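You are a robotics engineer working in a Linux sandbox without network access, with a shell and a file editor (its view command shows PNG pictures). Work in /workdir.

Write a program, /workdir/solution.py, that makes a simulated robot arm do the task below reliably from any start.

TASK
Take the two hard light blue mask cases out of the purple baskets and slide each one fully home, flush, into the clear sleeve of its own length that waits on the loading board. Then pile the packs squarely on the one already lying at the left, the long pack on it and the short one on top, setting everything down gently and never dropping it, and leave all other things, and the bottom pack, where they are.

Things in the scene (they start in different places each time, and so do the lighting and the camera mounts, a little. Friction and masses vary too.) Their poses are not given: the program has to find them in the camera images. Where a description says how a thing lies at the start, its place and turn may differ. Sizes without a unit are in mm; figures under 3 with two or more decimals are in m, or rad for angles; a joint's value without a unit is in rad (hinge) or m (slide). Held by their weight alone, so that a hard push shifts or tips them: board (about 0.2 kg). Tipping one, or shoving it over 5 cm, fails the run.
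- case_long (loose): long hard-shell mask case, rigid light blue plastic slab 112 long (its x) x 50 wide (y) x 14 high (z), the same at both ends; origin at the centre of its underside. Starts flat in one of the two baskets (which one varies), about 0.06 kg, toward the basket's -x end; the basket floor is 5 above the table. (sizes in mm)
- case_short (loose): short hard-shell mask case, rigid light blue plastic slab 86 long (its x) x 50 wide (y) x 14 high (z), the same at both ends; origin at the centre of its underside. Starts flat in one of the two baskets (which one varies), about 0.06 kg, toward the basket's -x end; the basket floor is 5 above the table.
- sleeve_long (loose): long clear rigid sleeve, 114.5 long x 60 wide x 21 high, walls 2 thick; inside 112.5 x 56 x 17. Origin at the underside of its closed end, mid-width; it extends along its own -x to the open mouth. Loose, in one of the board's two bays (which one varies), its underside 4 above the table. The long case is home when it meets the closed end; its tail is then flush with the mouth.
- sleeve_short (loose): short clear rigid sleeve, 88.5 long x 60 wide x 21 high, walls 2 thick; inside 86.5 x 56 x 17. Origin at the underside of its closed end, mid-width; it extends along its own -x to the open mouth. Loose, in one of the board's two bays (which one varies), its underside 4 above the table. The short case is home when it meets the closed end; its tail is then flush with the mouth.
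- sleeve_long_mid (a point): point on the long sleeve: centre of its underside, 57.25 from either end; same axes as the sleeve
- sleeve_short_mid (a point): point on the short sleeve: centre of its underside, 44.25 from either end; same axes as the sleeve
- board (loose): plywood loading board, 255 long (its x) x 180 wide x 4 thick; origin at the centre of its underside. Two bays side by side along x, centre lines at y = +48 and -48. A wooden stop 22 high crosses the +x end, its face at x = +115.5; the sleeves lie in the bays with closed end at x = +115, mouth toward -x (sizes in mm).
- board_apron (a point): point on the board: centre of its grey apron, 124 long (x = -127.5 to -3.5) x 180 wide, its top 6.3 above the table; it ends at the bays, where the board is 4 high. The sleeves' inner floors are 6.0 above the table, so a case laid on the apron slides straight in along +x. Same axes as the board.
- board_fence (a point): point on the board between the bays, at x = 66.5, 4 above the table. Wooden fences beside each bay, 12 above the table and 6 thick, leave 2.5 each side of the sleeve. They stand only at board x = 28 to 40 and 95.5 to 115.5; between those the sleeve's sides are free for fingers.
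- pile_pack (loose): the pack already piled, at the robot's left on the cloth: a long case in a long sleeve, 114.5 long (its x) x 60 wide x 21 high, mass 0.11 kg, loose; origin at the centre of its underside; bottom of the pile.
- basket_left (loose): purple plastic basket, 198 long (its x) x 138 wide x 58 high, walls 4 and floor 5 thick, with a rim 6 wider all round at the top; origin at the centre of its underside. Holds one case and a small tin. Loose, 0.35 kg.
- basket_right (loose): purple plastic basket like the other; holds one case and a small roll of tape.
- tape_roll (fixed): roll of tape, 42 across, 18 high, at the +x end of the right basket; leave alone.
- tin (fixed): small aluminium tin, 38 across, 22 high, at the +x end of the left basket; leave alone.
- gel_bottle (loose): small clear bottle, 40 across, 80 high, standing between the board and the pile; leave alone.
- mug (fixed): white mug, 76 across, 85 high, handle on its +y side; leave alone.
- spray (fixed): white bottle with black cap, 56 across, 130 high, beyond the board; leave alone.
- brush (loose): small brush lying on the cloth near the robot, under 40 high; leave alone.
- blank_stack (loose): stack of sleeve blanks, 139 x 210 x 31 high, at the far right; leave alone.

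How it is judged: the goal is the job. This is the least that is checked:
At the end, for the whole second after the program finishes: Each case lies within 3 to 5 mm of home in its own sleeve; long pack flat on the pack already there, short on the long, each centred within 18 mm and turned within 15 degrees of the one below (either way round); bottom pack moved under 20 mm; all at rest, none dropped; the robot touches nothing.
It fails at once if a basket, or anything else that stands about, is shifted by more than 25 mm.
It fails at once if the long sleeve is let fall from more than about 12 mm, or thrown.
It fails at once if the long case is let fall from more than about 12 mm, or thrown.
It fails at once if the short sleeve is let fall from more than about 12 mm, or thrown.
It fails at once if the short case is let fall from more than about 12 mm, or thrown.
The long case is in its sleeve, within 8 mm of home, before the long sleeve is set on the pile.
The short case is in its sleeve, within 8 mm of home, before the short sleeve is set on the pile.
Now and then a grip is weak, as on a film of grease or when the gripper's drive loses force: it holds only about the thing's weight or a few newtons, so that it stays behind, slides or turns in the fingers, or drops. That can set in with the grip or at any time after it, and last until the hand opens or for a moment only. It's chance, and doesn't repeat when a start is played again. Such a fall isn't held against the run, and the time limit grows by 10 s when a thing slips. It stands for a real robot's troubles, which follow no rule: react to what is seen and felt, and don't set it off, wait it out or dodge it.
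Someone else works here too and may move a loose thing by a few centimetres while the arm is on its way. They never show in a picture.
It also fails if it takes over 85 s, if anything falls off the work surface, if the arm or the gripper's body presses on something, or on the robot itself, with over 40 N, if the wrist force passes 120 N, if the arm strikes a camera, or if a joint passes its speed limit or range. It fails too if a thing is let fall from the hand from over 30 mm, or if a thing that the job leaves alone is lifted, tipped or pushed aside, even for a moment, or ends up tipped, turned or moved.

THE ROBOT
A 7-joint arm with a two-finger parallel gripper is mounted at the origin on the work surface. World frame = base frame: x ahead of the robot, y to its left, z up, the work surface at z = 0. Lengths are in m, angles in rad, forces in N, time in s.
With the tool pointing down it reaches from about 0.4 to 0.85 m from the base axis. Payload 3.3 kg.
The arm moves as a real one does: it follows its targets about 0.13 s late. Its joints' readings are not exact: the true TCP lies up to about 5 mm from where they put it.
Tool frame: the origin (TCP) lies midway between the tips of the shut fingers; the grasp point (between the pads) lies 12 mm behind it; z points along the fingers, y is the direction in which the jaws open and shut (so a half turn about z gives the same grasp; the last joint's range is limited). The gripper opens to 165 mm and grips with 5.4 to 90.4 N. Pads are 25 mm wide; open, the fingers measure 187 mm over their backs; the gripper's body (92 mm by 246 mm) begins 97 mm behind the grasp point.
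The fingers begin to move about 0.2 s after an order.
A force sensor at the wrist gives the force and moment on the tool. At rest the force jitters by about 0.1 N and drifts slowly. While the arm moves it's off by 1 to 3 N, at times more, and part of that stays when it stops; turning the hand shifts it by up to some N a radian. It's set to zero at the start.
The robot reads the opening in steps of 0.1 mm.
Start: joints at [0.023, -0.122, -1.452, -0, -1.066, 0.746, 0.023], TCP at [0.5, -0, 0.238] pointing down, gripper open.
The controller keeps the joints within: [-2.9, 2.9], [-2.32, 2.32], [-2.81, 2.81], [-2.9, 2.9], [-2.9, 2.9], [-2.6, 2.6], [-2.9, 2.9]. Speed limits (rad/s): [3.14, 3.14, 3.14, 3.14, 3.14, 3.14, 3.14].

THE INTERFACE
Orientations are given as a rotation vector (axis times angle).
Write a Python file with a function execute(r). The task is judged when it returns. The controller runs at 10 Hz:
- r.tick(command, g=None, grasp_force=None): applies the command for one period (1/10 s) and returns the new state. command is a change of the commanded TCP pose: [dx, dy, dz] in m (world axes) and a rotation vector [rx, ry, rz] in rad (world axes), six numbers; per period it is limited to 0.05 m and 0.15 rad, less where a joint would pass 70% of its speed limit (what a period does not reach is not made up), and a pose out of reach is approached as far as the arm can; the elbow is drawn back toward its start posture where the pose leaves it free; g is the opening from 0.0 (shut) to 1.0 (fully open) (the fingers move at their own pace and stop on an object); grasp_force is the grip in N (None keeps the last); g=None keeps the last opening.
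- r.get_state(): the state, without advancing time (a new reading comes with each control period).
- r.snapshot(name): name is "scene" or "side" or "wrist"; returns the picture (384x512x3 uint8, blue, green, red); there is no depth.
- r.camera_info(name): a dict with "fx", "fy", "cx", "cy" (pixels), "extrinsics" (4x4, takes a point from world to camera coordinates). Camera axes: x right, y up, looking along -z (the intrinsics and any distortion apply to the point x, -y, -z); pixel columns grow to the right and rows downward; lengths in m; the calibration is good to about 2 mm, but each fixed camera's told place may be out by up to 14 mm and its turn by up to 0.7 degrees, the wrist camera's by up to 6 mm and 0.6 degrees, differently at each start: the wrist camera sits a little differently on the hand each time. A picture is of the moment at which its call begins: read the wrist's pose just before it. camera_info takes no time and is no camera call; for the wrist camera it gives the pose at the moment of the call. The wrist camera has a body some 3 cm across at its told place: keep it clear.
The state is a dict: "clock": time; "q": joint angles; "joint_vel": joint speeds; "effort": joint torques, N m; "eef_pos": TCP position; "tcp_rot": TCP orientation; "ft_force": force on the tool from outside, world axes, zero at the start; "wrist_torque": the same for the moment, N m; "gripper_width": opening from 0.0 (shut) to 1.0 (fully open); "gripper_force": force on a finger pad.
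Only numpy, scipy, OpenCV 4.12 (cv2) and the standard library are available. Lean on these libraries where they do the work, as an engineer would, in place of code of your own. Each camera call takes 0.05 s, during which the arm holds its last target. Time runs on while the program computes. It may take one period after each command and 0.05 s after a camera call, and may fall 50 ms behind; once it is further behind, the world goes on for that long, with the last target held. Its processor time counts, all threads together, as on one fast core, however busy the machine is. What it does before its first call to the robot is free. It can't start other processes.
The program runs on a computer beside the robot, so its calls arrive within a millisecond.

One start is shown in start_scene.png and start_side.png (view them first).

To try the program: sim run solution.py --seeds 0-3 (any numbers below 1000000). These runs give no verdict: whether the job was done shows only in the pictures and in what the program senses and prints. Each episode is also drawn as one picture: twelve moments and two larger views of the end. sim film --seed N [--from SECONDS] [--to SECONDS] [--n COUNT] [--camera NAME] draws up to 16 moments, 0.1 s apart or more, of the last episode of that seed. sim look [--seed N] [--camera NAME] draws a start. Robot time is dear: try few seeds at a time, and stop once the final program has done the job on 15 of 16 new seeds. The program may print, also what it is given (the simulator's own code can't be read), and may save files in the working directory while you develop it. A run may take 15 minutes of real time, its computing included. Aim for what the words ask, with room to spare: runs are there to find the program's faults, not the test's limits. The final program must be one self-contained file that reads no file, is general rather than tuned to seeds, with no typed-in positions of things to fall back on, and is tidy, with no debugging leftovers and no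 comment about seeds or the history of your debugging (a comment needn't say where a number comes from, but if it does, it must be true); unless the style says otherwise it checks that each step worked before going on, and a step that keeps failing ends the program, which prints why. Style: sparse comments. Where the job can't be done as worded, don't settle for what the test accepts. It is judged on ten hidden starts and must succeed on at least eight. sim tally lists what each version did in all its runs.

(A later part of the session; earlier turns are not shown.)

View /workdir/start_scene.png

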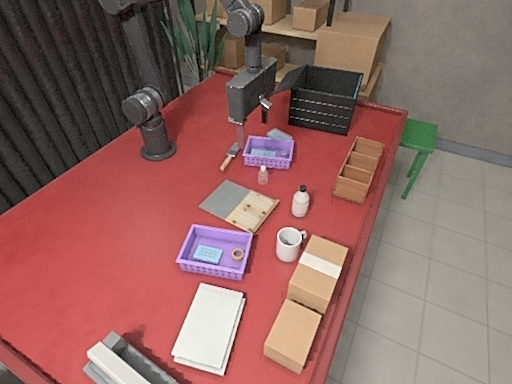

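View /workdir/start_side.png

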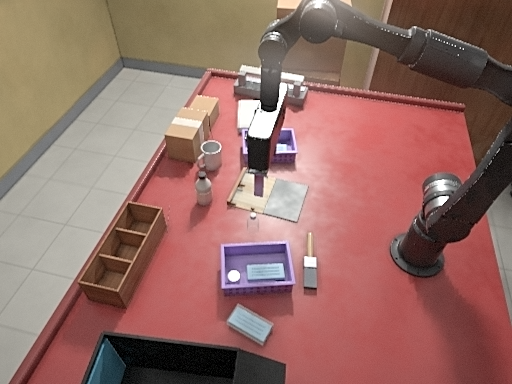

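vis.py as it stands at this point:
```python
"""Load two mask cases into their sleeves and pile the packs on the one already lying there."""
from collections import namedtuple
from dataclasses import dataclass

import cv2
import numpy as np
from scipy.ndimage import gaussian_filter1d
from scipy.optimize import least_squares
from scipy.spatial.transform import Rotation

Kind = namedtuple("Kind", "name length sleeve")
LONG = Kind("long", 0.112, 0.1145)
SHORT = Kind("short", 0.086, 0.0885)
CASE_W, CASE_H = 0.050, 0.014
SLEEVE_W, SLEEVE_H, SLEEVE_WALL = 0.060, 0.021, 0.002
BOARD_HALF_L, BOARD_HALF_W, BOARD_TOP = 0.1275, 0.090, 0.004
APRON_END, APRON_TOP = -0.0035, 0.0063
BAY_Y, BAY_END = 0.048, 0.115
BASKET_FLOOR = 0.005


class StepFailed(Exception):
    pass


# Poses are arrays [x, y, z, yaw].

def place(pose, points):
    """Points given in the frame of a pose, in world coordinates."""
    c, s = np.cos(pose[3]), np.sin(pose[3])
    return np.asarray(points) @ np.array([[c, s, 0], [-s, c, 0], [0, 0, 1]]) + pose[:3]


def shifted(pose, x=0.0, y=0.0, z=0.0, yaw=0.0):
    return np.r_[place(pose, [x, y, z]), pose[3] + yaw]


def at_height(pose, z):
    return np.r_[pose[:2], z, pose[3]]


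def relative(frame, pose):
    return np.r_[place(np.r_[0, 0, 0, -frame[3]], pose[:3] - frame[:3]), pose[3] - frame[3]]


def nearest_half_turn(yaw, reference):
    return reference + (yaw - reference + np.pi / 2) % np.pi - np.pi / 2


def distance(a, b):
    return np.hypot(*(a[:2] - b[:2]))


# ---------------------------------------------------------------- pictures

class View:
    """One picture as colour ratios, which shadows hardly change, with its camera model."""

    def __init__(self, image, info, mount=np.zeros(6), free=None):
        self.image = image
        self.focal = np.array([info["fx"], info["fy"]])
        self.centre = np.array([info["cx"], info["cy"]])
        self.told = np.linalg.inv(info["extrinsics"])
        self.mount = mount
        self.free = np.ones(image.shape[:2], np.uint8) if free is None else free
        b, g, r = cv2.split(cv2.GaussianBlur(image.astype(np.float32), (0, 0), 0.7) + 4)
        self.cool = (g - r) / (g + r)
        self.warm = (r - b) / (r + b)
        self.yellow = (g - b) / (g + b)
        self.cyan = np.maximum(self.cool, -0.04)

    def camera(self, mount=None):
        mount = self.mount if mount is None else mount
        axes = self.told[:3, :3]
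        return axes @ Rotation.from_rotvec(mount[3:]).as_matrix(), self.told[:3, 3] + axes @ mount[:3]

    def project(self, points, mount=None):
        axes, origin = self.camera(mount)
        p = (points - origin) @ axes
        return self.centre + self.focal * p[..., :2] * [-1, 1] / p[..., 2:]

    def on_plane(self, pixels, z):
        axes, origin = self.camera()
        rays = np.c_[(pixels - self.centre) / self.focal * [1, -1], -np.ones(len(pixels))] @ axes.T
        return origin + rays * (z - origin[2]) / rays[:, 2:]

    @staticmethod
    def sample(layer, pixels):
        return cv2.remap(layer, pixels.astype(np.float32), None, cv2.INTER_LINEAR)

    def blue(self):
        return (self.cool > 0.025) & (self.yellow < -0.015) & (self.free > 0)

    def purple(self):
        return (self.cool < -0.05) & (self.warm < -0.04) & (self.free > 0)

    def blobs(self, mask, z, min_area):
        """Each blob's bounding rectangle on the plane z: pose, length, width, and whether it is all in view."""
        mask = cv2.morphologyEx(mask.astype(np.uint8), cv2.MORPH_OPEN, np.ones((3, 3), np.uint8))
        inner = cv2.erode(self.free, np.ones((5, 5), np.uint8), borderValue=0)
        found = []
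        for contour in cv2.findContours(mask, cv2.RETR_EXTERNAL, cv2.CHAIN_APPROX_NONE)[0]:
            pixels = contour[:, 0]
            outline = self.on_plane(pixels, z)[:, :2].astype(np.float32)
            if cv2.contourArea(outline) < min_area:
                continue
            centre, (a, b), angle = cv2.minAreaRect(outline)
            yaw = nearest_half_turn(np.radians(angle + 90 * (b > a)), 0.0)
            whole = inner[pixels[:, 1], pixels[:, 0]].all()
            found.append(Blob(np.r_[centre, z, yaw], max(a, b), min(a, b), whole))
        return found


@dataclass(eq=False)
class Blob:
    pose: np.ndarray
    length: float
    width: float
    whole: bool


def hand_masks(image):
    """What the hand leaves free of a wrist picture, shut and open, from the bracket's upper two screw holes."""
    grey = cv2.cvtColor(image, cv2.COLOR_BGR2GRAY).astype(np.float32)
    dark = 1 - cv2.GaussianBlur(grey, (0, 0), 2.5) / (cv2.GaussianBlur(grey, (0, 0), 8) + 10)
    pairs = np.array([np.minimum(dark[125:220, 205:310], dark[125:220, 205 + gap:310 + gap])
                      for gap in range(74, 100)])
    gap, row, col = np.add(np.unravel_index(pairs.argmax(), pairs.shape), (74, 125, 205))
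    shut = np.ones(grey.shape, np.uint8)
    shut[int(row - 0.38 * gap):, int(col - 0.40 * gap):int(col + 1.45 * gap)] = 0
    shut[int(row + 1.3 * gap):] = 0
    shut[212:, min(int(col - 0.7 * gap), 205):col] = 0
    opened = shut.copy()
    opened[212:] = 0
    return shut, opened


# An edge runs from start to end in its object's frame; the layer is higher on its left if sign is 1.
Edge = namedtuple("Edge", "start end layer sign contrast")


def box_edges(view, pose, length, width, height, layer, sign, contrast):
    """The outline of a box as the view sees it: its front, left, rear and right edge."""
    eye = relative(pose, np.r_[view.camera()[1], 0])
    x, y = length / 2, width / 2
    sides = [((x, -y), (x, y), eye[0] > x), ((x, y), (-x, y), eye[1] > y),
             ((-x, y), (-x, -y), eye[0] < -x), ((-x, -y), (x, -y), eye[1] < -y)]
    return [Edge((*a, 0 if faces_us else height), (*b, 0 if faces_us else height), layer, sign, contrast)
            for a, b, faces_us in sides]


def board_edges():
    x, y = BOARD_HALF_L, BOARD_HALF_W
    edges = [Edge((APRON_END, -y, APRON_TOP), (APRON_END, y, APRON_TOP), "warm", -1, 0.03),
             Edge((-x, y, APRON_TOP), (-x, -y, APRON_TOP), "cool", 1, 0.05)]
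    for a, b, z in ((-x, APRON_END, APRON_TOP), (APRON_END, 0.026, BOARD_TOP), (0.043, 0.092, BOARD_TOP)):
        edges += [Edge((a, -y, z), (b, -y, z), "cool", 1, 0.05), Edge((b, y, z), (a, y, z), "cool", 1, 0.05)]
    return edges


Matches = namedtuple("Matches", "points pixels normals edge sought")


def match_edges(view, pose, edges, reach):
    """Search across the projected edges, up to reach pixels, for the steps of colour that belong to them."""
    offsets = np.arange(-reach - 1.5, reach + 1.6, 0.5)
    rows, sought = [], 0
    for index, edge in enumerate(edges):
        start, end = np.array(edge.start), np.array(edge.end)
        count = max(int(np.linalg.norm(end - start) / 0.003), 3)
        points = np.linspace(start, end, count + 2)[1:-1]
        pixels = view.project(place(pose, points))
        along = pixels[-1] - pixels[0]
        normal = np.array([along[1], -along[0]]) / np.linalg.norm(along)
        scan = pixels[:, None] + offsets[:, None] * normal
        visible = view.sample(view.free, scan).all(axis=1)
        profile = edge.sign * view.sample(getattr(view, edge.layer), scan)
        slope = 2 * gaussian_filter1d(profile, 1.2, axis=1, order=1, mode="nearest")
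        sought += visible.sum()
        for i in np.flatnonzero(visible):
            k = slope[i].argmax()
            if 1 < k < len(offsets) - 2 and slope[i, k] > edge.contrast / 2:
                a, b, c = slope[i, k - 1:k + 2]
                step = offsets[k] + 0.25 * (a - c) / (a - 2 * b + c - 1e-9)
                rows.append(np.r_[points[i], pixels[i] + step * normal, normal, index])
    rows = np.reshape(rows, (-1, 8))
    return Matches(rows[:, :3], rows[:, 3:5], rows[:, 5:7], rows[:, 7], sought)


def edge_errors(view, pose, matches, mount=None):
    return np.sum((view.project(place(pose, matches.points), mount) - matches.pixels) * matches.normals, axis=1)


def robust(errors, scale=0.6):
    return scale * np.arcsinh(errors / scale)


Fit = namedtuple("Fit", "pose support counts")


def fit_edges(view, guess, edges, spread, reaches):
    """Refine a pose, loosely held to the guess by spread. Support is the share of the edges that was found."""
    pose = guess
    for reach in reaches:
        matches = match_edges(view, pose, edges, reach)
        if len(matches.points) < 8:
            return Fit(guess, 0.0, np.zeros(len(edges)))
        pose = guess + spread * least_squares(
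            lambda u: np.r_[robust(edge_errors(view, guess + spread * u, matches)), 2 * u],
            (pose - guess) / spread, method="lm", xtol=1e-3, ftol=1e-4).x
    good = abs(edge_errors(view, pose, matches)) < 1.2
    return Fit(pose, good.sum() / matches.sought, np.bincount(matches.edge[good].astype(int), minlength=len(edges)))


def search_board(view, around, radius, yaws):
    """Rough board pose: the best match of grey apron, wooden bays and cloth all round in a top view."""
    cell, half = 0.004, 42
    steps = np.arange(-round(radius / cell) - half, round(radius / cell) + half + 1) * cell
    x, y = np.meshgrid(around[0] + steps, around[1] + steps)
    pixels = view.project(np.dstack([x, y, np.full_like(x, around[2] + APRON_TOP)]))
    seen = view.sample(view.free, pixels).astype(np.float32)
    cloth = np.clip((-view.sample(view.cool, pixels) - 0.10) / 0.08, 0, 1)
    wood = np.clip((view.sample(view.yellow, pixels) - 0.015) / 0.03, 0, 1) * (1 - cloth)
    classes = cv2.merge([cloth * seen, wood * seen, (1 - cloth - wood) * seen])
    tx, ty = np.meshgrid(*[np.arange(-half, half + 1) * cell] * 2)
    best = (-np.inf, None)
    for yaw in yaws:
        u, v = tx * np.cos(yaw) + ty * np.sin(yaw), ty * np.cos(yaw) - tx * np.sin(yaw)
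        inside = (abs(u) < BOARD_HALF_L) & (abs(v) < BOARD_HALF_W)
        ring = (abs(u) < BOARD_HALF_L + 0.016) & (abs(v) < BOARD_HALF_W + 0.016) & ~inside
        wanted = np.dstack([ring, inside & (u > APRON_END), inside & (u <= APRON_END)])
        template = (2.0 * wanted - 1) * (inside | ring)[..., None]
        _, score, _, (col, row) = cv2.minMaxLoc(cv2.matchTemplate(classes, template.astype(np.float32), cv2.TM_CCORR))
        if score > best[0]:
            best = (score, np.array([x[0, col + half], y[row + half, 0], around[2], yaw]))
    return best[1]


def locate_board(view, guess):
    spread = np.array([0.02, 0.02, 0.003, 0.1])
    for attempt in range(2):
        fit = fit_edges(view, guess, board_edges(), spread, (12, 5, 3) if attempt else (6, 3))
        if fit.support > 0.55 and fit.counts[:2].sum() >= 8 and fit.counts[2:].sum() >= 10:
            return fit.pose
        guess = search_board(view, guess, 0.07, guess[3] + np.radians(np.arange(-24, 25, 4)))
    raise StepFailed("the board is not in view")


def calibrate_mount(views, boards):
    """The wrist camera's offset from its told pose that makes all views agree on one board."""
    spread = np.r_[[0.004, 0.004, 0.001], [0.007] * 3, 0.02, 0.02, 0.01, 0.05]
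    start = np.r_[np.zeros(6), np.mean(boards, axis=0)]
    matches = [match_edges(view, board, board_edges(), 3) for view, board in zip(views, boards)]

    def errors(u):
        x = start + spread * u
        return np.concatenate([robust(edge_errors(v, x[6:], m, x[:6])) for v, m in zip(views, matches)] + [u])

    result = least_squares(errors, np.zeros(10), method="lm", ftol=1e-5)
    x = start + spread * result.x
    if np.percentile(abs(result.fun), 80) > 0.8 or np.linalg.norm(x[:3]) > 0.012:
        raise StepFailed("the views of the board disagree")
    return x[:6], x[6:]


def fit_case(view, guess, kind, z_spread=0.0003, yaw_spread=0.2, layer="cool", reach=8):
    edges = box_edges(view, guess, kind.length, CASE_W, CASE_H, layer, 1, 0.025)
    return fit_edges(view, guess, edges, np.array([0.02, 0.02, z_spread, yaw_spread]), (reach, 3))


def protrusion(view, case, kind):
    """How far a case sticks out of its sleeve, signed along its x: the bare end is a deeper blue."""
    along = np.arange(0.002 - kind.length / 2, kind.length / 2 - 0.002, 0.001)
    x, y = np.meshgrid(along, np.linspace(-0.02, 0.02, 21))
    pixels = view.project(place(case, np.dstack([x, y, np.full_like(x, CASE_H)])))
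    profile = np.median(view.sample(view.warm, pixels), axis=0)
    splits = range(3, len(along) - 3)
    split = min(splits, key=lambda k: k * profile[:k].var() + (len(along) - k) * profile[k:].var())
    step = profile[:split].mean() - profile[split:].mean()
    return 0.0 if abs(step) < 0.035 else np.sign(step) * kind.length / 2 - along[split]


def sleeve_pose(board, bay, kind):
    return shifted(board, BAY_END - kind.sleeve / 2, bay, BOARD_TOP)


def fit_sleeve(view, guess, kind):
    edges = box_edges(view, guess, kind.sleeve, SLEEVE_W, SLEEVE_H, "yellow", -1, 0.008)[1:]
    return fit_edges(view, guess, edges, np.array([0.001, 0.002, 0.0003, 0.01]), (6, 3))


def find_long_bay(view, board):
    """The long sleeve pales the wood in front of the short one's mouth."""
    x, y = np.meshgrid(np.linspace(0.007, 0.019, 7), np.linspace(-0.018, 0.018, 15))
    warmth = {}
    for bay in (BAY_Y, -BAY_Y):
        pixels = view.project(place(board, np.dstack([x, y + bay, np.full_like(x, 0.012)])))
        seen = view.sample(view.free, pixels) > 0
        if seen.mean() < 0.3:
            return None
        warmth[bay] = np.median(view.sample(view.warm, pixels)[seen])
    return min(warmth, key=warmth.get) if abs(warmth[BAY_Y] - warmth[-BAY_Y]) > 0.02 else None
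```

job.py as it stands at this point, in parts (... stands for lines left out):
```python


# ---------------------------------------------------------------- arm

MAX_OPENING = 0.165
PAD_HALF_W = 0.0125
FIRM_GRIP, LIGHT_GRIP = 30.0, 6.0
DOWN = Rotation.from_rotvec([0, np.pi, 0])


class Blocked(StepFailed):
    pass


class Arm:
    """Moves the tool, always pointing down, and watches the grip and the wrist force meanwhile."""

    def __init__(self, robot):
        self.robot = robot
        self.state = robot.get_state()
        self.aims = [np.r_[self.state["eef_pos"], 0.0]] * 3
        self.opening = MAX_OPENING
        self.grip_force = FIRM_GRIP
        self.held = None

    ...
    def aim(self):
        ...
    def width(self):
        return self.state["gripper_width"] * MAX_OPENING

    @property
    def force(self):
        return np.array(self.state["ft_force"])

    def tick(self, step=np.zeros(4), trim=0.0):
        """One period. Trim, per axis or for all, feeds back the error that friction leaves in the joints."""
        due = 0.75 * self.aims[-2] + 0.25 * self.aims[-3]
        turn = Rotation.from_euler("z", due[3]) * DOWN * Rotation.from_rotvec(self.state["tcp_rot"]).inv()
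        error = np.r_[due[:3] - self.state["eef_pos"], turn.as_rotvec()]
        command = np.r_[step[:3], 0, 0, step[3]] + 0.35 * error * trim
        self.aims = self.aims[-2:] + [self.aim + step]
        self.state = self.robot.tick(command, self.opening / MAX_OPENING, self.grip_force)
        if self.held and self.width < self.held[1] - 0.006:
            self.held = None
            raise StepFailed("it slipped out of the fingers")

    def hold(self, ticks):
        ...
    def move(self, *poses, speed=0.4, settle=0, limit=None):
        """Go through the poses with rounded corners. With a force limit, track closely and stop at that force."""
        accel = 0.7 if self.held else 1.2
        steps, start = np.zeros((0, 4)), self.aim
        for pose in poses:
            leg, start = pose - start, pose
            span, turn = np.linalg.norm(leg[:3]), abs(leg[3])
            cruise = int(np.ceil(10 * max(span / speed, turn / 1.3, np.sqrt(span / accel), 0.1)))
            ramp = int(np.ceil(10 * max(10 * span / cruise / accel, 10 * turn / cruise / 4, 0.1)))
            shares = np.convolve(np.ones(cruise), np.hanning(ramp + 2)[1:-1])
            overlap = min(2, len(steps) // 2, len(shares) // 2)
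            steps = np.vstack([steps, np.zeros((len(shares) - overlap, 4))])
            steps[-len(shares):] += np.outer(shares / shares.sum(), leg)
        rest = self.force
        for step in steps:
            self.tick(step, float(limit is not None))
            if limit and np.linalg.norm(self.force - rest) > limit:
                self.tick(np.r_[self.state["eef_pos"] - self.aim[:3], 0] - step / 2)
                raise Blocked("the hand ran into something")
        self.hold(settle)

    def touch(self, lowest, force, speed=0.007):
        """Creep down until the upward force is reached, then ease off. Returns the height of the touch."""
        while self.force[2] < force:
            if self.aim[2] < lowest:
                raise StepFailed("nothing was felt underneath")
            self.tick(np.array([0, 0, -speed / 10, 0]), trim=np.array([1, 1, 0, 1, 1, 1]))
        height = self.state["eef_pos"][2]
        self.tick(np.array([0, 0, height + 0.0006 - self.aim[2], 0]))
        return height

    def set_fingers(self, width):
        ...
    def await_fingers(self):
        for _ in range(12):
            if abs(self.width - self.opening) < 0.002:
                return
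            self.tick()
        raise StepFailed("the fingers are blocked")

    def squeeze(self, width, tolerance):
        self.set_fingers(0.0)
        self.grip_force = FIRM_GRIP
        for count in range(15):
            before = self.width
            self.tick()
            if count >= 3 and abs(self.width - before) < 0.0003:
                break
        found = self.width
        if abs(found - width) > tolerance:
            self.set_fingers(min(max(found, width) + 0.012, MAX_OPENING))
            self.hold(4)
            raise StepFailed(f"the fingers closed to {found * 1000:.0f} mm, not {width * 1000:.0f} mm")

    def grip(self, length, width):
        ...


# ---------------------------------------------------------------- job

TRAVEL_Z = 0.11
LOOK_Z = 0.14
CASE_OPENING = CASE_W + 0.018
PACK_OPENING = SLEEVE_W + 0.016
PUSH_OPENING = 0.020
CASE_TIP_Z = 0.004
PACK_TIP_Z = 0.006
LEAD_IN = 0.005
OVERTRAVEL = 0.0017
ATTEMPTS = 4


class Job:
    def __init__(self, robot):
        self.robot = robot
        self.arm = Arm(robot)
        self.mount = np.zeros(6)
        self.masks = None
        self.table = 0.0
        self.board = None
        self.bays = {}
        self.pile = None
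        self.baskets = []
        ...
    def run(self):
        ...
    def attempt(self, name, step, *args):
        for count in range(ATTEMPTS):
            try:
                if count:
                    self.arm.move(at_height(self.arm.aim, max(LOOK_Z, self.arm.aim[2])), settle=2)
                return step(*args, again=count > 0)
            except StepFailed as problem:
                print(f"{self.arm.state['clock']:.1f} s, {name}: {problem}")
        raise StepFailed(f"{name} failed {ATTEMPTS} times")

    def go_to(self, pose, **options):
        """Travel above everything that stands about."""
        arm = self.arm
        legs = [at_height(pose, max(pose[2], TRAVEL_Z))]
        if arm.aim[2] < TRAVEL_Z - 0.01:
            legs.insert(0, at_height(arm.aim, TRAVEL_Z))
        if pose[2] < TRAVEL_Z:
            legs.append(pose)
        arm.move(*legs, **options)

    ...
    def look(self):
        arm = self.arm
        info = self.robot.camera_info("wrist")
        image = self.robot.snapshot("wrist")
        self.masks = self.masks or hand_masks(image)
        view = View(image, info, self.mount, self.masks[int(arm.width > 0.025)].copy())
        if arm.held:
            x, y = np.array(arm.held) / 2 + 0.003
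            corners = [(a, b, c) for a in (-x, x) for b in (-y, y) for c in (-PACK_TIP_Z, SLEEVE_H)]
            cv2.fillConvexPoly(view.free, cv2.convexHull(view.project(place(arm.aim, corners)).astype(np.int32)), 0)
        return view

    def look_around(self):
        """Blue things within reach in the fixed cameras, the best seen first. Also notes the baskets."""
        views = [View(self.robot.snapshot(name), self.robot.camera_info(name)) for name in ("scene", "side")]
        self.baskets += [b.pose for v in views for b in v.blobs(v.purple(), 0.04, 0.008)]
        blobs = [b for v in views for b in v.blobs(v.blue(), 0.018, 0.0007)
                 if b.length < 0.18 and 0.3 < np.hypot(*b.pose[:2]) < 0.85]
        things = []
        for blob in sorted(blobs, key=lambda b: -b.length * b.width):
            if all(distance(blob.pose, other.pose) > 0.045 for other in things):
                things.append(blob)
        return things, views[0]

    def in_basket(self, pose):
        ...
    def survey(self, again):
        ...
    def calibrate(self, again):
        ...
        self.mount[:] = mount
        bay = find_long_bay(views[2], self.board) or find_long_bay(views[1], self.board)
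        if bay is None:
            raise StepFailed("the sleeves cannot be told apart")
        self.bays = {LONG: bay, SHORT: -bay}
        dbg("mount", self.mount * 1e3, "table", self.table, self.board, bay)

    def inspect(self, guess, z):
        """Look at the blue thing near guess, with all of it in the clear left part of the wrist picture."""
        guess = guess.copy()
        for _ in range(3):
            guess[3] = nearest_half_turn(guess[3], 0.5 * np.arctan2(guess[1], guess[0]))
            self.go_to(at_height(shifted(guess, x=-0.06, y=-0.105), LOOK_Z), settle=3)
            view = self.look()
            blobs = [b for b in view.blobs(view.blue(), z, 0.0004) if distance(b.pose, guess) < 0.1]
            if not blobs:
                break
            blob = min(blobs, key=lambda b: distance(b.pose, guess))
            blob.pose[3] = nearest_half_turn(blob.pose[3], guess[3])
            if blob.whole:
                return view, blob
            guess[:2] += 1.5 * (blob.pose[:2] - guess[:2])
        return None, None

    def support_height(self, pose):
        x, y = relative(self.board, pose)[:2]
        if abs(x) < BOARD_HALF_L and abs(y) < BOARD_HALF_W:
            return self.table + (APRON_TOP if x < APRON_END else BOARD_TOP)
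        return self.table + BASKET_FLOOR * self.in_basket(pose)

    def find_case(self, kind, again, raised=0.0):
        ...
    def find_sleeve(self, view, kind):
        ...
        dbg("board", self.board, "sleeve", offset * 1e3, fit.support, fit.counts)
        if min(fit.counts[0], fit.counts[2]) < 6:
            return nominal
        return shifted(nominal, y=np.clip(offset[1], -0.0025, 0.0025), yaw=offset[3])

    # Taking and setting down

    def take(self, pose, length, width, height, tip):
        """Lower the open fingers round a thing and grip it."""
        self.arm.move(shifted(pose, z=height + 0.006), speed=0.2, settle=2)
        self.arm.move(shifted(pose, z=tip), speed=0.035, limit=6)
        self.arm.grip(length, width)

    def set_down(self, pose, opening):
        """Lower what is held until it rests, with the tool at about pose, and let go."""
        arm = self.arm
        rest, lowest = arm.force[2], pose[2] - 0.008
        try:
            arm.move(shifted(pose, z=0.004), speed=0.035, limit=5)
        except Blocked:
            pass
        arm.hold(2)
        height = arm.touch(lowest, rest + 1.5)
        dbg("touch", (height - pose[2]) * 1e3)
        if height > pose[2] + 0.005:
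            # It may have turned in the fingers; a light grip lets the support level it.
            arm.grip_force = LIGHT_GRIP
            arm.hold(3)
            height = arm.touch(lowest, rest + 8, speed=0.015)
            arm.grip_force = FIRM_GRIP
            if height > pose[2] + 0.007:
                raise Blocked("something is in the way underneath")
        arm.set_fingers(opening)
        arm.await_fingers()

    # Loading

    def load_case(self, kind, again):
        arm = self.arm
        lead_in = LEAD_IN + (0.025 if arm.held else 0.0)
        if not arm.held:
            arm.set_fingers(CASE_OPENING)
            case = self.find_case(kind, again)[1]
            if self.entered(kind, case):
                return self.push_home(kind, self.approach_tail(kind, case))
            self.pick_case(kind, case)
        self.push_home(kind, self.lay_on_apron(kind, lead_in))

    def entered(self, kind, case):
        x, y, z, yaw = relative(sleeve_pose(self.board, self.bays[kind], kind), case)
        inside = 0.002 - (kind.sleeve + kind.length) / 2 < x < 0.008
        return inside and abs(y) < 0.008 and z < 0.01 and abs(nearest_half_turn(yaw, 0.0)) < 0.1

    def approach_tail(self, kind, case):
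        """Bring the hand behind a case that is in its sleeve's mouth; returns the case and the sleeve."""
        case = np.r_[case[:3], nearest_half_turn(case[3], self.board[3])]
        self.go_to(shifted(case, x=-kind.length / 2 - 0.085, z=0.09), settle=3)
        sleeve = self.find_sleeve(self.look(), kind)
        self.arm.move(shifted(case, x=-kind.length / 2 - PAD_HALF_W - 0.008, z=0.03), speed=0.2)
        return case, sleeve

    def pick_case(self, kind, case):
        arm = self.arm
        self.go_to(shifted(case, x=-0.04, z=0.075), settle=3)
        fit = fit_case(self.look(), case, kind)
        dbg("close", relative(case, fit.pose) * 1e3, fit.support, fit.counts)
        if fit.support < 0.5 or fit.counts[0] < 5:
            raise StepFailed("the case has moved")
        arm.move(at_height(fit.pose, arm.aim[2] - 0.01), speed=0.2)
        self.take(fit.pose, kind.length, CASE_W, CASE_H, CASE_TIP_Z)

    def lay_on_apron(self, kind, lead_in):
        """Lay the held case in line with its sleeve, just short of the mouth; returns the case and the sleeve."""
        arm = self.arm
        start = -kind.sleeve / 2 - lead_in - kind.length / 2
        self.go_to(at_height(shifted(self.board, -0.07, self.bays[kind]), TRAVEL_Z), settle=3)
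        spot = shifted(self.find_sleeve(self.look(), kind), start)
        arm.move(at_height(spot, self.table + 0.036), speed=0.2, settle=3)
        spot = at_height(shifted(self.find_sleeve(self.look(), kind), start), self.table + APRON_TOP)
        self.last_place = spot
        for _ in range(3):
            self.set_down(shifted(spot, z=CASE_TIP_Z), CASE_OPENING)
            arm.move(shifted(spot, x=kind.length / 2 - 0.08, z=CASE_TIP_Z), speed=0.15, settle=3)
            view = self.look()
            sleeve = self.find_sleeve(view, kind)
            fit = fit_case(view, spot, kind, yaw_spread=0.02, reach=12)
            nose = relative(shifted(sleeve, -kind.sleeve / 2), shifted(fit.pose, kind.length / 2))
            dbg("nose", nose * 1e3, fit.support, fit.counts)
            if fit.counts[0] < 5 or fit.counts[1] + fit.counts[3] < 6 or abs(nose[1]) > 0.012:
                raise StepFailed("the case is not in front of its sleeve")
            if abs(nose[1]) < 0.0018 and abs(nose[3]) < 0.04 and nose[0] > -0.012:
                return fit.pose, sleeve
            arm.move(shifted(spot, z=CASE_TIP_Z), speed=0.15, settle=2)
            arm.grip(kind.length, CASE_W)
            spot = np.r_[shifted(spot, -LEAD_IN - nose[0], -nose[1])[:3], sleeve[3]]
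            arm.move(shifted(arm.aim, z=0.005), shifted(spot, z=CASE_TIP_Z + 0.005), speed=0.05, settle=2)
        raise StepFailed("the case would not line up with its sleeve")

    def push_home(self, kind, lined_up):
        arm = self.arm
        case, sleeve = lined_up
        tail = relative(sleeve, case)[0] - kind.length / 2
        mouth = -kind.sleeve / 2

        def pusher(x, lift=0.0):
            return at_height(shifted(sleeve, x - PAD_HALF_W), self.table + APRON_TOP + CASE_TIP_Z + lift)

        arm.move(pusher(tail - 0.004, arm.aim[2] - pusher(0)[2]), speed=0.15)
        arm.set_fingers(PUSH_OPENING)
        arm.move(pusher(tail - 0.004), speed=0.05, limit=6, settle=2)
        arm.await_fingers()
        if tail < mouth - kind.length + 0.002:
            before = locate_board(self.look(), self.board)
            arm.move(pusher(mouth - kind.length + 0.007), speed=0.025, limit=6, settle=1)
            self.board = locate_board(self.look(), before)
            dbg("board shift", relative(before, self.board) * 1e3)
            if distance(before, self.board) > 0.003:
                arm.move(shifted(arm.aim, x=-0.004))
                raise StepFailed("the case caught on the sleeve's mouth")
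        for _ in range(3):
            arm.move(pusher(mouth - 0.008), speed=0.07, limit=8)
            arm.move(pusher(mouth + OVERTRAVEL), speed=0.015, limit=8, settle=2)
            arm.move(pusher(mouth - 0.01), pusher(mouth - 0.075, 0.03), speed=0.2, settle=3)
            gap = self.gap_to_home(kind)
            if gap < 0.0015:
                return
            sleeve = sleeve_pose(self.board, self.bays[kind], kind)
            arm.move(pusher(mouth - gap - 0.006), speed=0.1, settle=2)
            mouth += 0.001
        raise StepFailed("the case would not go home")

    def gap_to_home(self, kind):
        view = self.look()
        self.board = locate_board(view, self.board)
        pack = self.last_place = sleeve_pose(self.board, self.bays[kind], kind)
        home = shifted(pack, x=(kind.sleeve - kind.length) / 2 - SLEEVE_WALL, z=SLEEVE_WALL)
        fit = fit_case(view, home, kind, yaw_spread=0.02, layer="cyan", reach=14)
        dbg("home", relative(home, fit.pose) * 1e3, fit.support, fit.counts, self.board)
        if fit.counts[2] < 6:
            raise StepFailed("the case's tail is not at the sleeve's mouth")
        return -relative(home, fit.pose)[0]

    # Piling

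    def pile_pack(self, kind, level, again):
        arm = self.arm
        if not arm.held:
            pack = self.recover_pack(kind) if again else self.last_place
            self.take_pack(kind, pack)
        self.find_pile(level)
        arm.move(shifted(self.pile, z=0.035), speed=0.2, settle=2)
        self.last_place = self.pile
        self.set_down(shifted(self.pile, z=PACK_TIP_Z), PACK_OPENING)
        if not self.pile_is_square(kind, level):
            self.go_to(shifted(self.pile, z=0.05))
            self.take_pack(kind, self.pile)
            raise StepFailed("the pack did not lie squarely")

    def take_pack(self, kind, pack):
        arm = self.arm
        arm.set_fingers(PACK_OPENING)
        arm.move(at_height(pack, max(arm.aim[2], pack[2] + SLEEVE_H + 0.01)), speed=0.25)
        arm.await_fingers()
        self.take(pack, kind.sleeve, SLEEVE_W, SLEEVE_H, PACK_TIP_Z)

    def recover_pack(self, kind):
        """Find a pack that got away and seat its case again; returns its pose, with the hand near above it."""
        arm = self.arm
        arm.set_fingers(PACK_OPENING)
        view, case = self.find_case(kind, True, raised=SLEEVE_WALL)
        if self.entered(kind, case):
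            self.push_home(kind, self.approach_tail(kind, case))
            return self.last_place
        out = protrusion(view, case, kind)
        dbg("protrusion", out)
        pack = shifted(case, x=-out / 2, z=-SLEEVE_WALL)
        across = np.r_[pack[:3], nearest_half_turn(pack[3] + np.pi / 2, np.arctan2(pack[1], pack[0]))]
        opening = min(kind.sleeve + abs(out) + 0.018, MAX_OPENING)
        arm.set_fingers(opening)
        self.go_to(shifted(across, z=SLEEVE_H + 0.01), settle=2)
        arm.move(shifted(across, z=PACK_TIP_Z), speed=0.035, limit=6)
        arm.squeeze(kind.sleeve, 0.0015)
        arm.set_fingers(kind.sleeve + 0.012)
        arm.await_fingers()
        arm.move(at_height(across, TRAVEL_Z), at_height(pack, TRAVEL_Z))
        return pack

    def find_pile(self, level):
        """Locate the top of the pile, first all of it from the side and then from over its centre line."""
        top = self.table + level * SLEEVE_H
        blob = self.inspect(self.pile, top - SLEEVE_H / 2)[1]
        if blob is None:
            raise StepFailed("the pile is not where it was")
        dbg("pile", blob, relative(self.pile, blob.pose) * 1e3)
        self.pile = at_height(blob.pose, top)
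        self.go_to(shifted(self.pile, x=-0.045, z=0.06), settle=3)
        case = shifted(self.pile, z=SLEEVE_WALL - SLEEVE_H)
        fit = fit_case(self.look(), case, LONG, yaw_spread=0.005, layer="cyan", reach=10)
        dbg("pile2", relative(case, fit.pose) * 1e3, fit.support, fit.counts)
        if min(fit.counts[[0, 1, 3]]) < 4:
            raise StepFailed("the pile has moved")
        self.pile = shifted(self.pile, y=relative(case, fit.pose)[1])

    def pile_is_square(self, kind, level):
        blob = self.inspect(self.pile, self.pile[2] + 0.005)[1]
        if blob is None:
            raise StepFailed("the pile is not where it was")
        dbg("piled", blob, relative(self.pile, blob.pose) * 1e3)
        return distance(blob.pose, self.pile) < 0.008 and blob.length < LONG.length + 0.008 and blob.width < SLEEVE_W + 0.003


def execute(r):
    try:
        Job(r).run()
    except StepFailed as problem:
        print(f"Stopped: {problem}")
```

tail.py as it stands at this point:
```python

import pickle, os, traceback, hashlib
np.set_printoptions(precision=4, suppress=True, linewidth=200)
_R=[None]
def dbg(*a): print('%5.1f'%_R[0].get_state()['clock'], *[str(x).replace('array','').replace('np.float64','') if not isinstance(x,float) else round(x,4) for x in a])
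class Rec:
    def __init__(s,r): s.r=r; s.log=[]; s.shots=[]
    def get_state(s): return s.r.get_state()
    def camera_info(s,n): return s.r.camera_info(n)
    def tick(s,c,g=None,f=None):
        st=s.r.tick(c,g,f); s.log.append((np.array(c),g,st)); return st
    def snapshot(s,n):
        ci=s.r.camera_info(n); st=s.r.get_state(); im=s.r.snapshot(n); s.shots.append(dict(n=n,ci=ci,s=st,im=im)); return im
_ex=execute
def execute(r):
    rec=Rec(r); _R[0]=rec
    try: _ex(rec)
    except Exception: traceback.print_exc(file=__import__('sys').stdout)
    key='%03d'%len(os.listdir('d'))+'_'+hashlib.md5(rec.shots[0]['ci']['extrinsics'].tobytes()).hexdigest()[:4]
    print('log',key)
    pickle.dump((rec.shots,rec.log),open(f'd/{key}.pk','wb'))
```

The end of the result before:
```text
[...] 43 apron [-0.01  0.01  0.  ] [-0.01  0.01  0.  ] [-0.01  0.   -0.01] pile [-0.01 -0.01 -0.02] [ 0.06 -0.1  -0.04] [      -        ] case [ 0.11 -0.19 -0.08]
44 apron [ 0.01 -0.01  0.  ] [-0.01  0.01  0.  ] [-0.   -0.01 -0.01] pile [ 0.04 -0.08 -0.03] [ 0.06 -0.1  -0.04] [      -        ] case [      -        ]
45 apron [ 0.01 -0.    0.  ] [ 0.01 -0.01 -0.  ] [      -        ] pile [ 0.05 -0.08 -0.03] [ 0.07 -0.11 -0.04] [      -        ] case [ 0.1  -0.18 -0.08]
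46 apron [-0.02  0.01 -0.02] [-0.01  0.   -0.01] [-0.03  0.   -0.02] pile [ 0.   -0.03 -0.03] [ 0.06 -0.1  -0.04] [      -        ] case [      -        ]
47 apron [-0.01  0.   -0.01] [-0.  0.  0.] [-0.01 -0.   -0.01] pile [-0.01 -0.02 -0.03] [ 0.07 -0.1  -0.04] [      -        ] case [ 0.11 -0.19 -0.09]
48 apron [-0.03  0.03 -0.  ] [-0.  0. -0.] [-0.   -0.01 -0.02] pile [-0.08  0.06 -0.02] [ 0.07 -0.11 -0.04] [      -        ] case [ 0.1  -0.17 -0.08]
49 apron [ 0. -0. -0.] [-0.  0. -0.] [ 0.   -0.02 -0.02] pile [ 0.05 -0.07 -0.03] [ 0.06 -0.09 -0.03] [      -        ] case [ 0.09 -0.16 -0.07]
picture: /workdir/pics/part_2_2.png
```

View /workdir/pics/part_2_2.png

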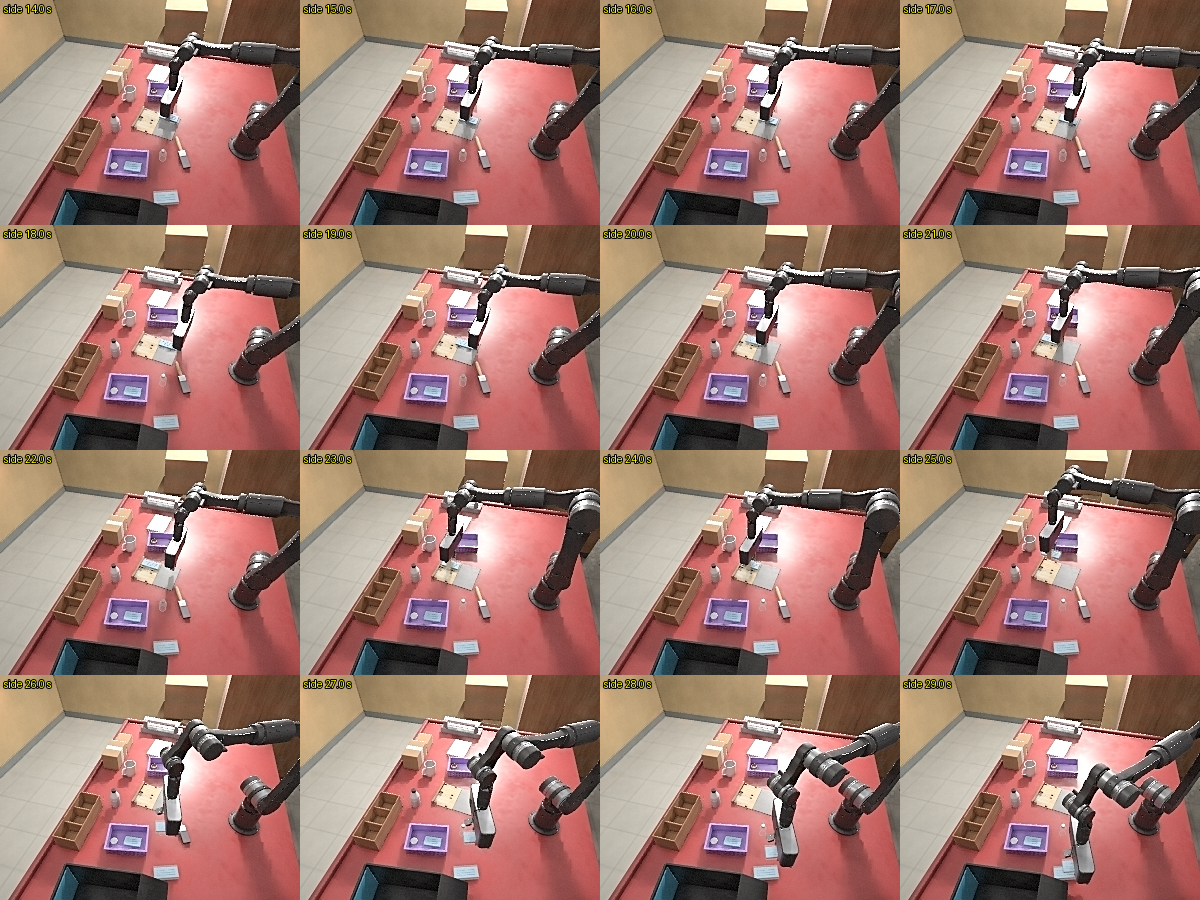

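```bash
cd /workdir; python3 - <<'E'
s=open('vis.py').read()
s=s.replace("(self.cool > 0.025) & (self.yellow < -0.015)","(self.cool > 0.02) & (self.warm < -0.045)")
s=s.replace("CASE_H, layer, 1, 0.025)","CASE_H, layer, 1, 0.012)")
s=s.replace("# Poses are arrays [x, y, z, yaw].","# Poses are arrays [x, y, z, yaw]; a pose of the hand may have its backward lean as a fifth entry.")
s=s.replace("pose[3] + yaw]","pose[3] + yaw, pose[4:]]").replace("np.r_[pose[:2], z, pose[3]]","np.r_[pose[:2], z, pose[3:]]")
s=s.replace("def distance(a, b):","def upright(pose):\n    return pose[:4]\n\n\ndef distance(a, b):")
open('vis.py','w').write(s)

s=open('job.py').read()
def sub(a,b):
    global s
    assert s.count(a)==1,(s.count(a),a)
    s=s.replace(a,b)
def between(a,b,new):
    global s
    i=s.index(a);j=s.index(b,i); s=s[:i]+new+s[j:]
sub('''class Arm:
    """Moves the tool, always pointing down, and''','''def orientation(pose):
    return Rotation.from_euler("ZY", [pose[3], np.pi - pose[4]])


class Arm:
    """Moves the tool and''')
sub('DOWN = Rotation.from_rotvec([0, np.pi, 0])\n','')
sub('[np.r_[self.state["eef_pos"], 0.0]]','[np.r_[self.state["eef_pos"], 0, 0]]')
between('    def tick(self','        self.state = self.robot.tick','''    def tick(self, step=np.zeros(5), trim=0.0):
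        """One period. Trim, per axis or for all, feeds back the error that friction leaves in the joints."""
        due = 0.75 * self.aims[-2] + 0.25 * self.aims[-3]
        turn = orientation(due) * Rotation.from_rotvec(self.state["tcp_rot"]).inv()
        error = np.r_[due[:3] - self.state["eef_pos"], turn.as_rotvec()]
        self.aims = self.aims[-2:] + [self.aim + step]
        turn = orientation(self.aims[-1]) * orientation(self.aims[-2]).inv()
        command = np.r_[step[:3], turn.as_rotvec()] + 0.35 * error * trim
''')
sub('''np.zeros((0, 4)), self.aim''','''np.zeros((0, 5)), self.aim''')
sub('''            leg, start = pose - start, pose
            span, turn = np.linalg.norm(leg[:3]), abs(leg[3])''','''            pose = np.r_[pose, 0][:5]
            leg, start = pose - start, pose
            span, turn = np.linalg.norm(leg[:3]), np.hypot(leg[3], 2 * leg[4])''')
sub("overlap, 4))","overlap, 5))")
sub("self.aim[:3], 0] - step / 2","self.aim[:3], 0, 0] - step / 2")
sub("[0, 0, -speed / 10, 0]","[0, 0, -speed / 10, 0, 0]")
sub("self.aim[2], 0]))","self.aim[2], 0, 0]))")
between("    def squeeze(","\n\n# ------------------------",'''    def grip(self, length, width, tolerance=0.004):
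        """Close on a thing that measures width between the fingers and length across them."""
        self.set_fingers(0.0)
        self.grip_force = FIRM_GRIP
        for count in range(15):
            before = self.width
            self.tick()
            if count >= 3 and abs(self.width - before) < 0.0003:
                break
        if abs(self.width - width) > tolerance:
            raise StepFailed(f"the fingers closed to {self.width * 1000:.0f} mm, not {width * 1000:.0f} mm")
        self.held = (length, width)
''')
sub("SLEEVE_W + 0.016","SLEEVE_W + 0.013")
sub("LEAD_IN = 0.005\n","END_TIP_Z = 0.010\nLEAN = np.radians(25)\nLEAD_IN = 0.005\nLEAD_DEPTH = 0.013\n")
sub('''ATTEMPTS = 4

''','''ATTEMPTS = 4


def end_grasp(pack):
    """The hand holding a pack by its ends. It leans to the right, as the pile may lie close to the tall crate."""
    return np.r_[shifted(pack, y=0.003, z=END_TIP_Z, yaw=np.pi / 2), LEAN]

''')
sub('''                    self.arm.move(at_height(self.arm.aim, max(LOOK_Z, self.arm.aim[2])), settle=2)
''','''                    self.withdraw()
''')
sub('''    def go_to(self''','''    def withdraw(self):
        arm = self.arm
        if not arm.held:
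            arm.set_fingers(min(arm.width + 0.010, MAX_OPENING))
            arm.hold(3)
        arm.move(at_height(arm.aim, max(LOOK_Z, arm.aim[2])))

    def go_to(self''')
sub("for c in (-PACK_TIP_Z, SLEEVE_H)","for c in (-0.02, 0.02)")
sub("b.length < 0.18 and","b.length < 0.18 and b.width < 0.11 and")
between("    def inspect(","    def support_height",'''    def inspect(self, guess, z, across=False):
        """Look at the whole of the blue thing near guess: along it, left of the bracket, or across it, above."""
        guess = guess.copy()
        for _ in range(3):
            guess[3] = nearest_half_turn(guess[3], 0.0 if across else 0.5 * np.arctan2(guess[1], guess[0]))
            if across:
                self.go_to(at_height(shifted(guess, y=-0.10, yaw=np.pi / 2), LOOK_Z + 0.03), settle=3)
            else:
                self.go_to(at_height(shifted(guess, x=-0.06, y=-0.105), LOOK_Z), settle=3)
            view = self.look()
            blobs = [b for b in view.blobs(view.blue(), z, 0.0004) if distance(b.pose, guess) < 0.1]
            if not blobs:
                break
            blob = min(blobs, key=lambda b: distance(b.pose, guess))
            blob.pose[3] = nearest_half_turn(blob.pose[3], guess[3])
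            if blob.whole:
                return view, blob
            guess[:2] += 1.5 * (blob.pose[:2] - guess[:2])
        return None, None

''')
between("    def take(self","    def set_down",'''    def take(self, grasp, clear, length, width, tolerance=0.004):
        """Lower the open fingers round a thing, slowly from clear above the grasp, and grip it."""
        self.arm.move(shifted(grasp, z=clear), speed=0.2, settle=2)
        self.arm.await_fingers()
        self.arm.move(grasp, speed=0.04, limit=6)
        self.arm.grip(length, width, tolerance)

''')
between("    def load_case(","    def gap_to_home",'''    def load_case(self, kind, again):
        arm = self.arm
        lead_in = LEAD_IN + (0.025 if arm.held else 0.0)
        if not arm.held:
            arm.set_fingers(CASE_OPENING)
            case = self.find_case(kind, again)[1]
            if self.entered(kind, case):
                return self.resume_push(kind, case)
            self.pick_case(kind, case)
        case, sleeve = self.lay_on_apron(kind, lead_in)
        self.lead_into_mouth(kind, case, sleeve)
        self.push_home(kind, sleeve, LEAD_DEPTH)

    def entered(self, kind, case):
        x, y, z, yaw = relative(sleeve_pose(self.board, self.bays[kind], kind), case)
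        inside = 0.008 - (kind.sleeve + kind.length) / 2 < x < 0.008
        return inside and abs(y) < 0.008 and z < 0.01 and abs(nearest_half_turn(yaw, 0.0)) < 0.1

    def resume_push(self, kind, case):
        tail = shifted(np.r_[case[:3], nearest_half_turn(case[3], self.board[3])], x=-kind.length / 2)
        self.arm.set_fingers(PUSH_OPENING)
        self.go_to(at_height(shifted(self.board, -0.08, self.bays[kind]), 0.06), settle=3)
        sleeve = self.find_sleeve(self.look(), kind)
        self.arm.move(shifted(tail, x=-PAD_HALF_W - 0.004, z=0.03), speed=0.2)
        self.push_home(kind, sleeve, relative(sleeve, tail)[0] + kind.sleeve / 2 + kind.length)

    def pick_case(self, kind, case):
        arm = self.arm
        self.go_to(shifted(case, x=-0.04, z=0.075), settle=3)
        fit = fit_case(self.look(), case, kind)
        dbg("close", relative(case, fit.pose) * 1e3, fit.support, fit.counts)
        if fit.support < 0.5 or fit.counts[0] < 5:
            raise StepFailed("the case has moved")
        arm.move(at_height(fit.pose, arm.aim[2] - 0.01), speed=0.2)
        self.take(shifted(fit.pose, z=CASE_TIP_Z), CASE_H + 0.002, kind.length, CASE_W)

    def lay_on_apron(self, kind, lead_in):
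        """Lay the held case just short of its sleeve's mouth; returns the case and the sleeve as then seen."""
        arm = self.arm
        start = -kind.sleeve / 2 - lead_in - kind.length / 2
        spot = shifted(sleeve_pose(self.board, self.bays[kind], kind), start)
        self.last_place = spot
        for _ in range(2):
            travel = self.go_to if distance(arm.aim, spot) > 0.07 else arm.move
            travel(at_height(spot, self.table + 0.037), settle=3)
            sleeve = self.find_sleeve(self.look(), kind)
            spot = at_height(shifted(sleeve, start), self.table + APRON_TOP)
            if distance(arm.aim, spot) < 0.004:
                break
        self.last_place = spot
        self.set_down(shifted(spot, z=CASE_TIP_Z), CASE_OPENING)
        arm.move(shifted(spot, x=kind.length / 2 - 0.076, z=CASE_TIP_Z), speed=0.15, settle=2)
        view = self.look()
        sleeve = self.find_sleeve(view, kind)
        fit = fit_case(view, spot, kind, yaw_spread=0.02, reach=12)
        dbg("nose", relative(shifted(sleeve, -kind.sleeve / 2), shifted(fit.pose, kind.length / 2)) * 1e3, fit.support, fit.counts)
        if fit.counts[0] < 5 or fit.counts[1] + fit.counts[3] < 5 or abs(relative(sleeve, fit.pose)[1]) > 0.006:
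            raise StepFailed("the case is not in front of its sleeve")
        return fit.pose, sleeve

    def lead_into_mouth(self, kind, case, sleeve):
        """Slide the case's nose in with the case gripped, which leaves room on the apron to push from behind."""
        arm = self.arm
        nose = relative(shifted(sleeve, x=-kind.sleeve / 2), shifted(case, x=kind.length / 2))
        arm.grip(kind.length, CASE_W)
        lined_up = shifted(np.r_[arm.aim[:3], sleeve[3]], y=-nose[1], z=0.0004)
        arm.move(lined_up, speed=0.02, limit=6)
        arm.move(shifted(lined_up, x=LEAD_DEPTH - nose[0]), speed=0.03, limit=6)
        arm.set_fingers(CASE_OPENING)
        arm.await_fingers()

    def push_home(self, kind, sleeve, depth):
        """Push a case whose nose is in its sleeve by depth until it is seen to be home."""
        arm = self.arm
        mouth = -kind.sleeve / 2

        def pusher(x, lift=0.0):
            return at_height(shifted(sleeve, x - PAD_HALF_W), self.table + APRON_TOP + CASE_TIP_Z + lift)

        start = pusher(mouth + depth - kind.length - 0.003)
        arm.move(at_height(start, arm.aim[2]), speed=0.15)
        arm.set_fingers(PUSH_OPENING)
        arm.move(start, speed=0.05, limit=6)
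        arm.await_fingers()
        before, self.board = self.board, locate_board(self.look(), self.board)
        dbg("board shift", relative(before, self.board) * 1e3)
        if distance(before, self.board) > 0.004:
            raise StepFailed("the case caught on the sleeve's mouth")
        for _ in range(3):
            arm.move(pusher(mouth - 0.005), speed=0.08, limit=8)
            arm.move(pusher(mouth + OVERTRAVEL), speed=0.015, limit=8, settle=2)
            arm.move(pusher(mouth - 0.01), pusher(mouth - 0.07, 0.028), speed=0.2, settle=2)
            gap = self.gap_to_home(kind)
            if gap < 0.0015:
                return
            sleeve = sleeve_pose(self.board, self.bays[kind], kind)
            arm.move(pusher(mouth - gap - 0.006), speed=0.1, settle=2)
            mouth += 0.001
        raise StepFailed("the case would not go home")

''')
between("    def pile_pack(","\n\ndef execute",'''    def pile_pack(self, kind, level, again):
        arm = self.arm
        if not arm.held:
            pack, out = self.find_pack(kind, level) if again else (self.draw_out(kind), 0.0)
            self.take_by_ends(kind, pack, out)
        elif arm.held[1] == SLEEVE_W:
            self.take_by_ends(kind, self.put_on_apron(kind), 0.0)
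        self.find_pile(level)
        grasp = end_grasp(self.pile)
        arm.move(shifted(grasp, z=0.06), shifted(grasp, z=0.018), speed=0.2, settle=2)
        self.set_down(grasp, kind.sleeve + 0.010)
        if not self.pile_is_square():
            self.take_by_ends(kind, self.pile, 0.0)
            raise StepFailed("the pack did not lie squarely")

    def draw_out(self, kind):
        """Move the pack from its bay, where the stop covers one end, to the apron."""
        arm = self.arm
        grasp = shifted(self.last_place, z=PACK_TIP_Z)
        arm.set_fingers(PACK_OPENING)
        arm.move(at_height(grasp, arm.aim[2]), speed=0.3)
        self.take(grasp, SLEEVE_H, kind.sleeve, SLEEVE_W)
        return self.put_on_apron(kind)

    def put_on_apron(self, kind):
        arm = self.arm
        pack = shifted(self.board, -0.05, self.bays[kind], APRON_TOP)
        arm.move(shifted(arm.aim, z=0.012), shifted(pack, z=PACK_TIP_Z + 0.008), speed=0.2, settle=1)
        self.last_place = pack
        self.set_down(shifted(pack, z=PACK_TIP_Z), PACK_OPENING)
        return pack

    def take_by_ends(self, kind, pack, out):
        """Grip a pack end to end, which also seats a case that is out by that much and shows it to be flush."""
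        arm = self.arm
        grasp = end_grasp(pack)
        above = shifted(grasp, z=SLEEVE_H + 0.004)
        opening = min(kind.sleeve + out + 0.014, MAX_OPENING)
        if distance(arm.aim, pack) < 0.01:
            arm.move(at_height(arm.aim, above[2]), speed=0.2)
            arm.set_fingers(opening)
            arm.move(above)
        else:
            arm.set_fingers(opening)
            self.go_to(above)
        self.take(grasp, SLEEVE_H, SLEEVE_W, kind.sleeve, tolerance=0.002)

    def find_pack(self, kind, level):
        """Find a pack that got away; returns its pose and how far its case sticks out."""
        if distance(self.arm.aim, self.pile) < 0.02 and self.pile_is_square():
            return self.pile, 0.0
        view, case = self.find_case(kind, True, raised=SLEEVE_WALL)
        if self.entered(kind, case) and relative(self.board, case)[0] + kind.length / 2 > BAY_END - 0.04:
            self.resume_push(kind, case)
            return self.draw_out(kind), 0.0
        out = protrusion(view, case, kind)
        dbg("protrusion", out)
        pack = shifted(case, x=-out / 2, z=-SLEEVE_WALL)
        return np.r_[pack[:3], nearest_half_turn(pack[3], 0.0)], abs(out)

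    def find_pile(self, level):
        """Locate the top of the pile, and check it from close by."""
        top = self.table + level * SLEEVE_H
        blob = self.inspect(self.pile, top - 0.005, across=True)[1]
        if blob is None:
            raise StepFailed("the pile is not where it was")
        dbg("pile", blob, relative(self.pile, blob.pose) * 1e3)
        self.pile = at_height(blob.pose, top)
        self.arm.move(at_height(shifted(self.pile, y=-0.088, yaw=np.pi / 2), TRAVEL_Z + 0.01), settle=2)
        case = shifted(self.pile, z=SLEEVE_WALL - SLEEVE_H)
        fit = fit_case(self.look(), case, LONG, layer="cyan", reach=6)
        dbg("pile2", relative(case, fit.pose) * 1e3, fit.support, fit.counts)
        if fit.support < 0.5 or min(fit.counts[[0, 2]]) < 4 or fit.counts[[1, 3]].max() < 10:
            raise StepFailed("the pile has moved")
        self.pile = at_height(fit.pose, top)

    def pile_is_square(self):
        blob = self.inspect(self.pile, self.pile[2] + 0.008, across=True)[1]
        if blob is None:
            raise StepFailed("the pile is not where it was")
        dbg("piled", blob, relative(self.pile, blob.pose) * 1e3)
        return distance(blob.pose, self.pile) < 0.008 and blob.length < LONG.length + 0.008 and blob.width < SLEEVE_W
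''')
open('job.py','w').write(s)
E
cat vis.py job.py tail.py > dev.py; sim run dev.py --seeds 28-28 | cut -c1-260
```

```text
seed 28: ran (71.02 s, 0.07 s of it while the program computed)
  peaks (forces smoothed over 0.04 s; joint_speed as a share of its limit): {'wrist_N': 10.91, 'joint_speed': 0.57}
  printed:
      6.2 mount [ 1.9686 -3.7117  2.1943 -4.029   0.9596  0.5483] table -0.0021 [ 0.5237  0.0005 -0.0021 -0.145 ] -0.048
      7.7 case Blob(pose=([0.5762, 0.2936, 0.0169, 0.2301]), length=0.11046704649925232, width=0.04999466612935066, whole=np.True_) Fit(pose=([0.5758, 0.2948, 0.0029, 0.2302]), support=(0.8207547169811321), counts=([16, 37, 16, 18])) -0.003 0.9528
      8.7 close [ 0.4927 -0.121   0.0106 -2.1881] 1.0 [16 12  0 12]
     13.4 board [ 0.5235  0.0007 -0.002  -0.1444] sleeve [-0.0272  0.2521  0.0265 -1.9632] 0.8378 [14  0 17]
     15.1 touch 0.4651
     15.9 board [ 0.5237  0.001  -0.0019 -0.1397] sleeve [ 0.306   0.0877 -0.0104 -1.1368] 0.8947 [ 7 20  7]
     15.9 nose [-4.7043  0.0969  2.196  -4.6419] 0.8462 [16  1  0  5]
     18.6 board shift [-0.2888  0.1643 -0.5688 -4.4932]
     21.4 home [ 0.4432  0.6363 -0.0271  3.0792] 0.975 [ 0 12 15 12] [ 0.5237  0.0009 -0.002  -0.1425]
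     25.8 touch -1.4255
     31.9 pile Blob(pose=([ 0.4238,  0.4265,  0.0139, -0.3952]), length=0.11049744486808777, width=0.04922586679458618, whole=np.True_) [   0.0511   -1.5355   13.9432 -210.3896]
     32.6 pile2 [ 0.3478 -0.1715 -0.0889 -0.4351] 0.9906 [16 37 15 37]
     35.7 touch -2.4212
     37.7 piled Blob(pose=([ 0.4249,  0.4294,  0.0269, -0.3954]), length=0.11299683898687363, width=0.05503077432513237, whole=np.True_) [-0.4617  3.2507  8.      0.3234]
     40.3 case Blob(pose=([ 0.6406, -0.2981,  0.0169,  0.5059]), length=0.08541889488697052, width=0.050336092710494995, whole=np.True_) Fit(pose=([ 0.6401, -0.2968,  0.0029,  0.5062]), support=(0.9431818181818182), counts=([16, 27, 16, 24])) -0.0021 0.9886
     41.4 close [ 0.088  -0.0605  0.0069 -1.0517] 1.0 [16  7  0  7]
     46.1 board [ 0.5245  0.0001 -0.0015 -0.1443] sleeve [-0.0033  0.0301 -0.0461 -1.0084] 0.9211 [17  0 18]
     47.8 touch 0.6418
     48.8 board [ 0.5242  0.0001 -0.0015 -0.1437] sleeve [ 0.3994  0.1749 -0.0192 -2.2997] 0.9211 [ 6 20  9]
     48.8 nose [-4.6593  0.1709  1.6961  0.2594] 0.9615 [16  4  0  5]
     51.2 board shift [-0.1195 -0.0143 -0.0061  1.4219]
     53.7 home [ 0.8706  0.6616 -0.0372 -3.2423] 0.7632 [ 0 11 16  2] [ 0.5243  0.0002 -0.0016 -0.1457]
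     58.2 touch -1.4559
     64.0 pile Blob(pose=([ 0.4242,  0.4285,  0.0349, -0.3973]), length=0.11063813418149948, width=0.0541805773973465, whole=np.True_) [-0.7392  2.1939 16.     -1.6603]
     64.8 pile2 [ 0.3849  1.9123 -0.015  -1.9372] 0.6604 [16 37 15  2]
     67.9 touch -1.9094
     69.7 piled Blob(pose=([ 0.425 ,  0.4303,  0.0479, -0.3985]), length=0.10610073804855347, width=0.056172408163547516, whole=np.True_) [-0.3817  0.0402  8.      0.8216]
    Both packs are piled.
    log 009_fbd5
seed 28 drawn, picture: /workdir/pics/film_51_28.png
1 run
```

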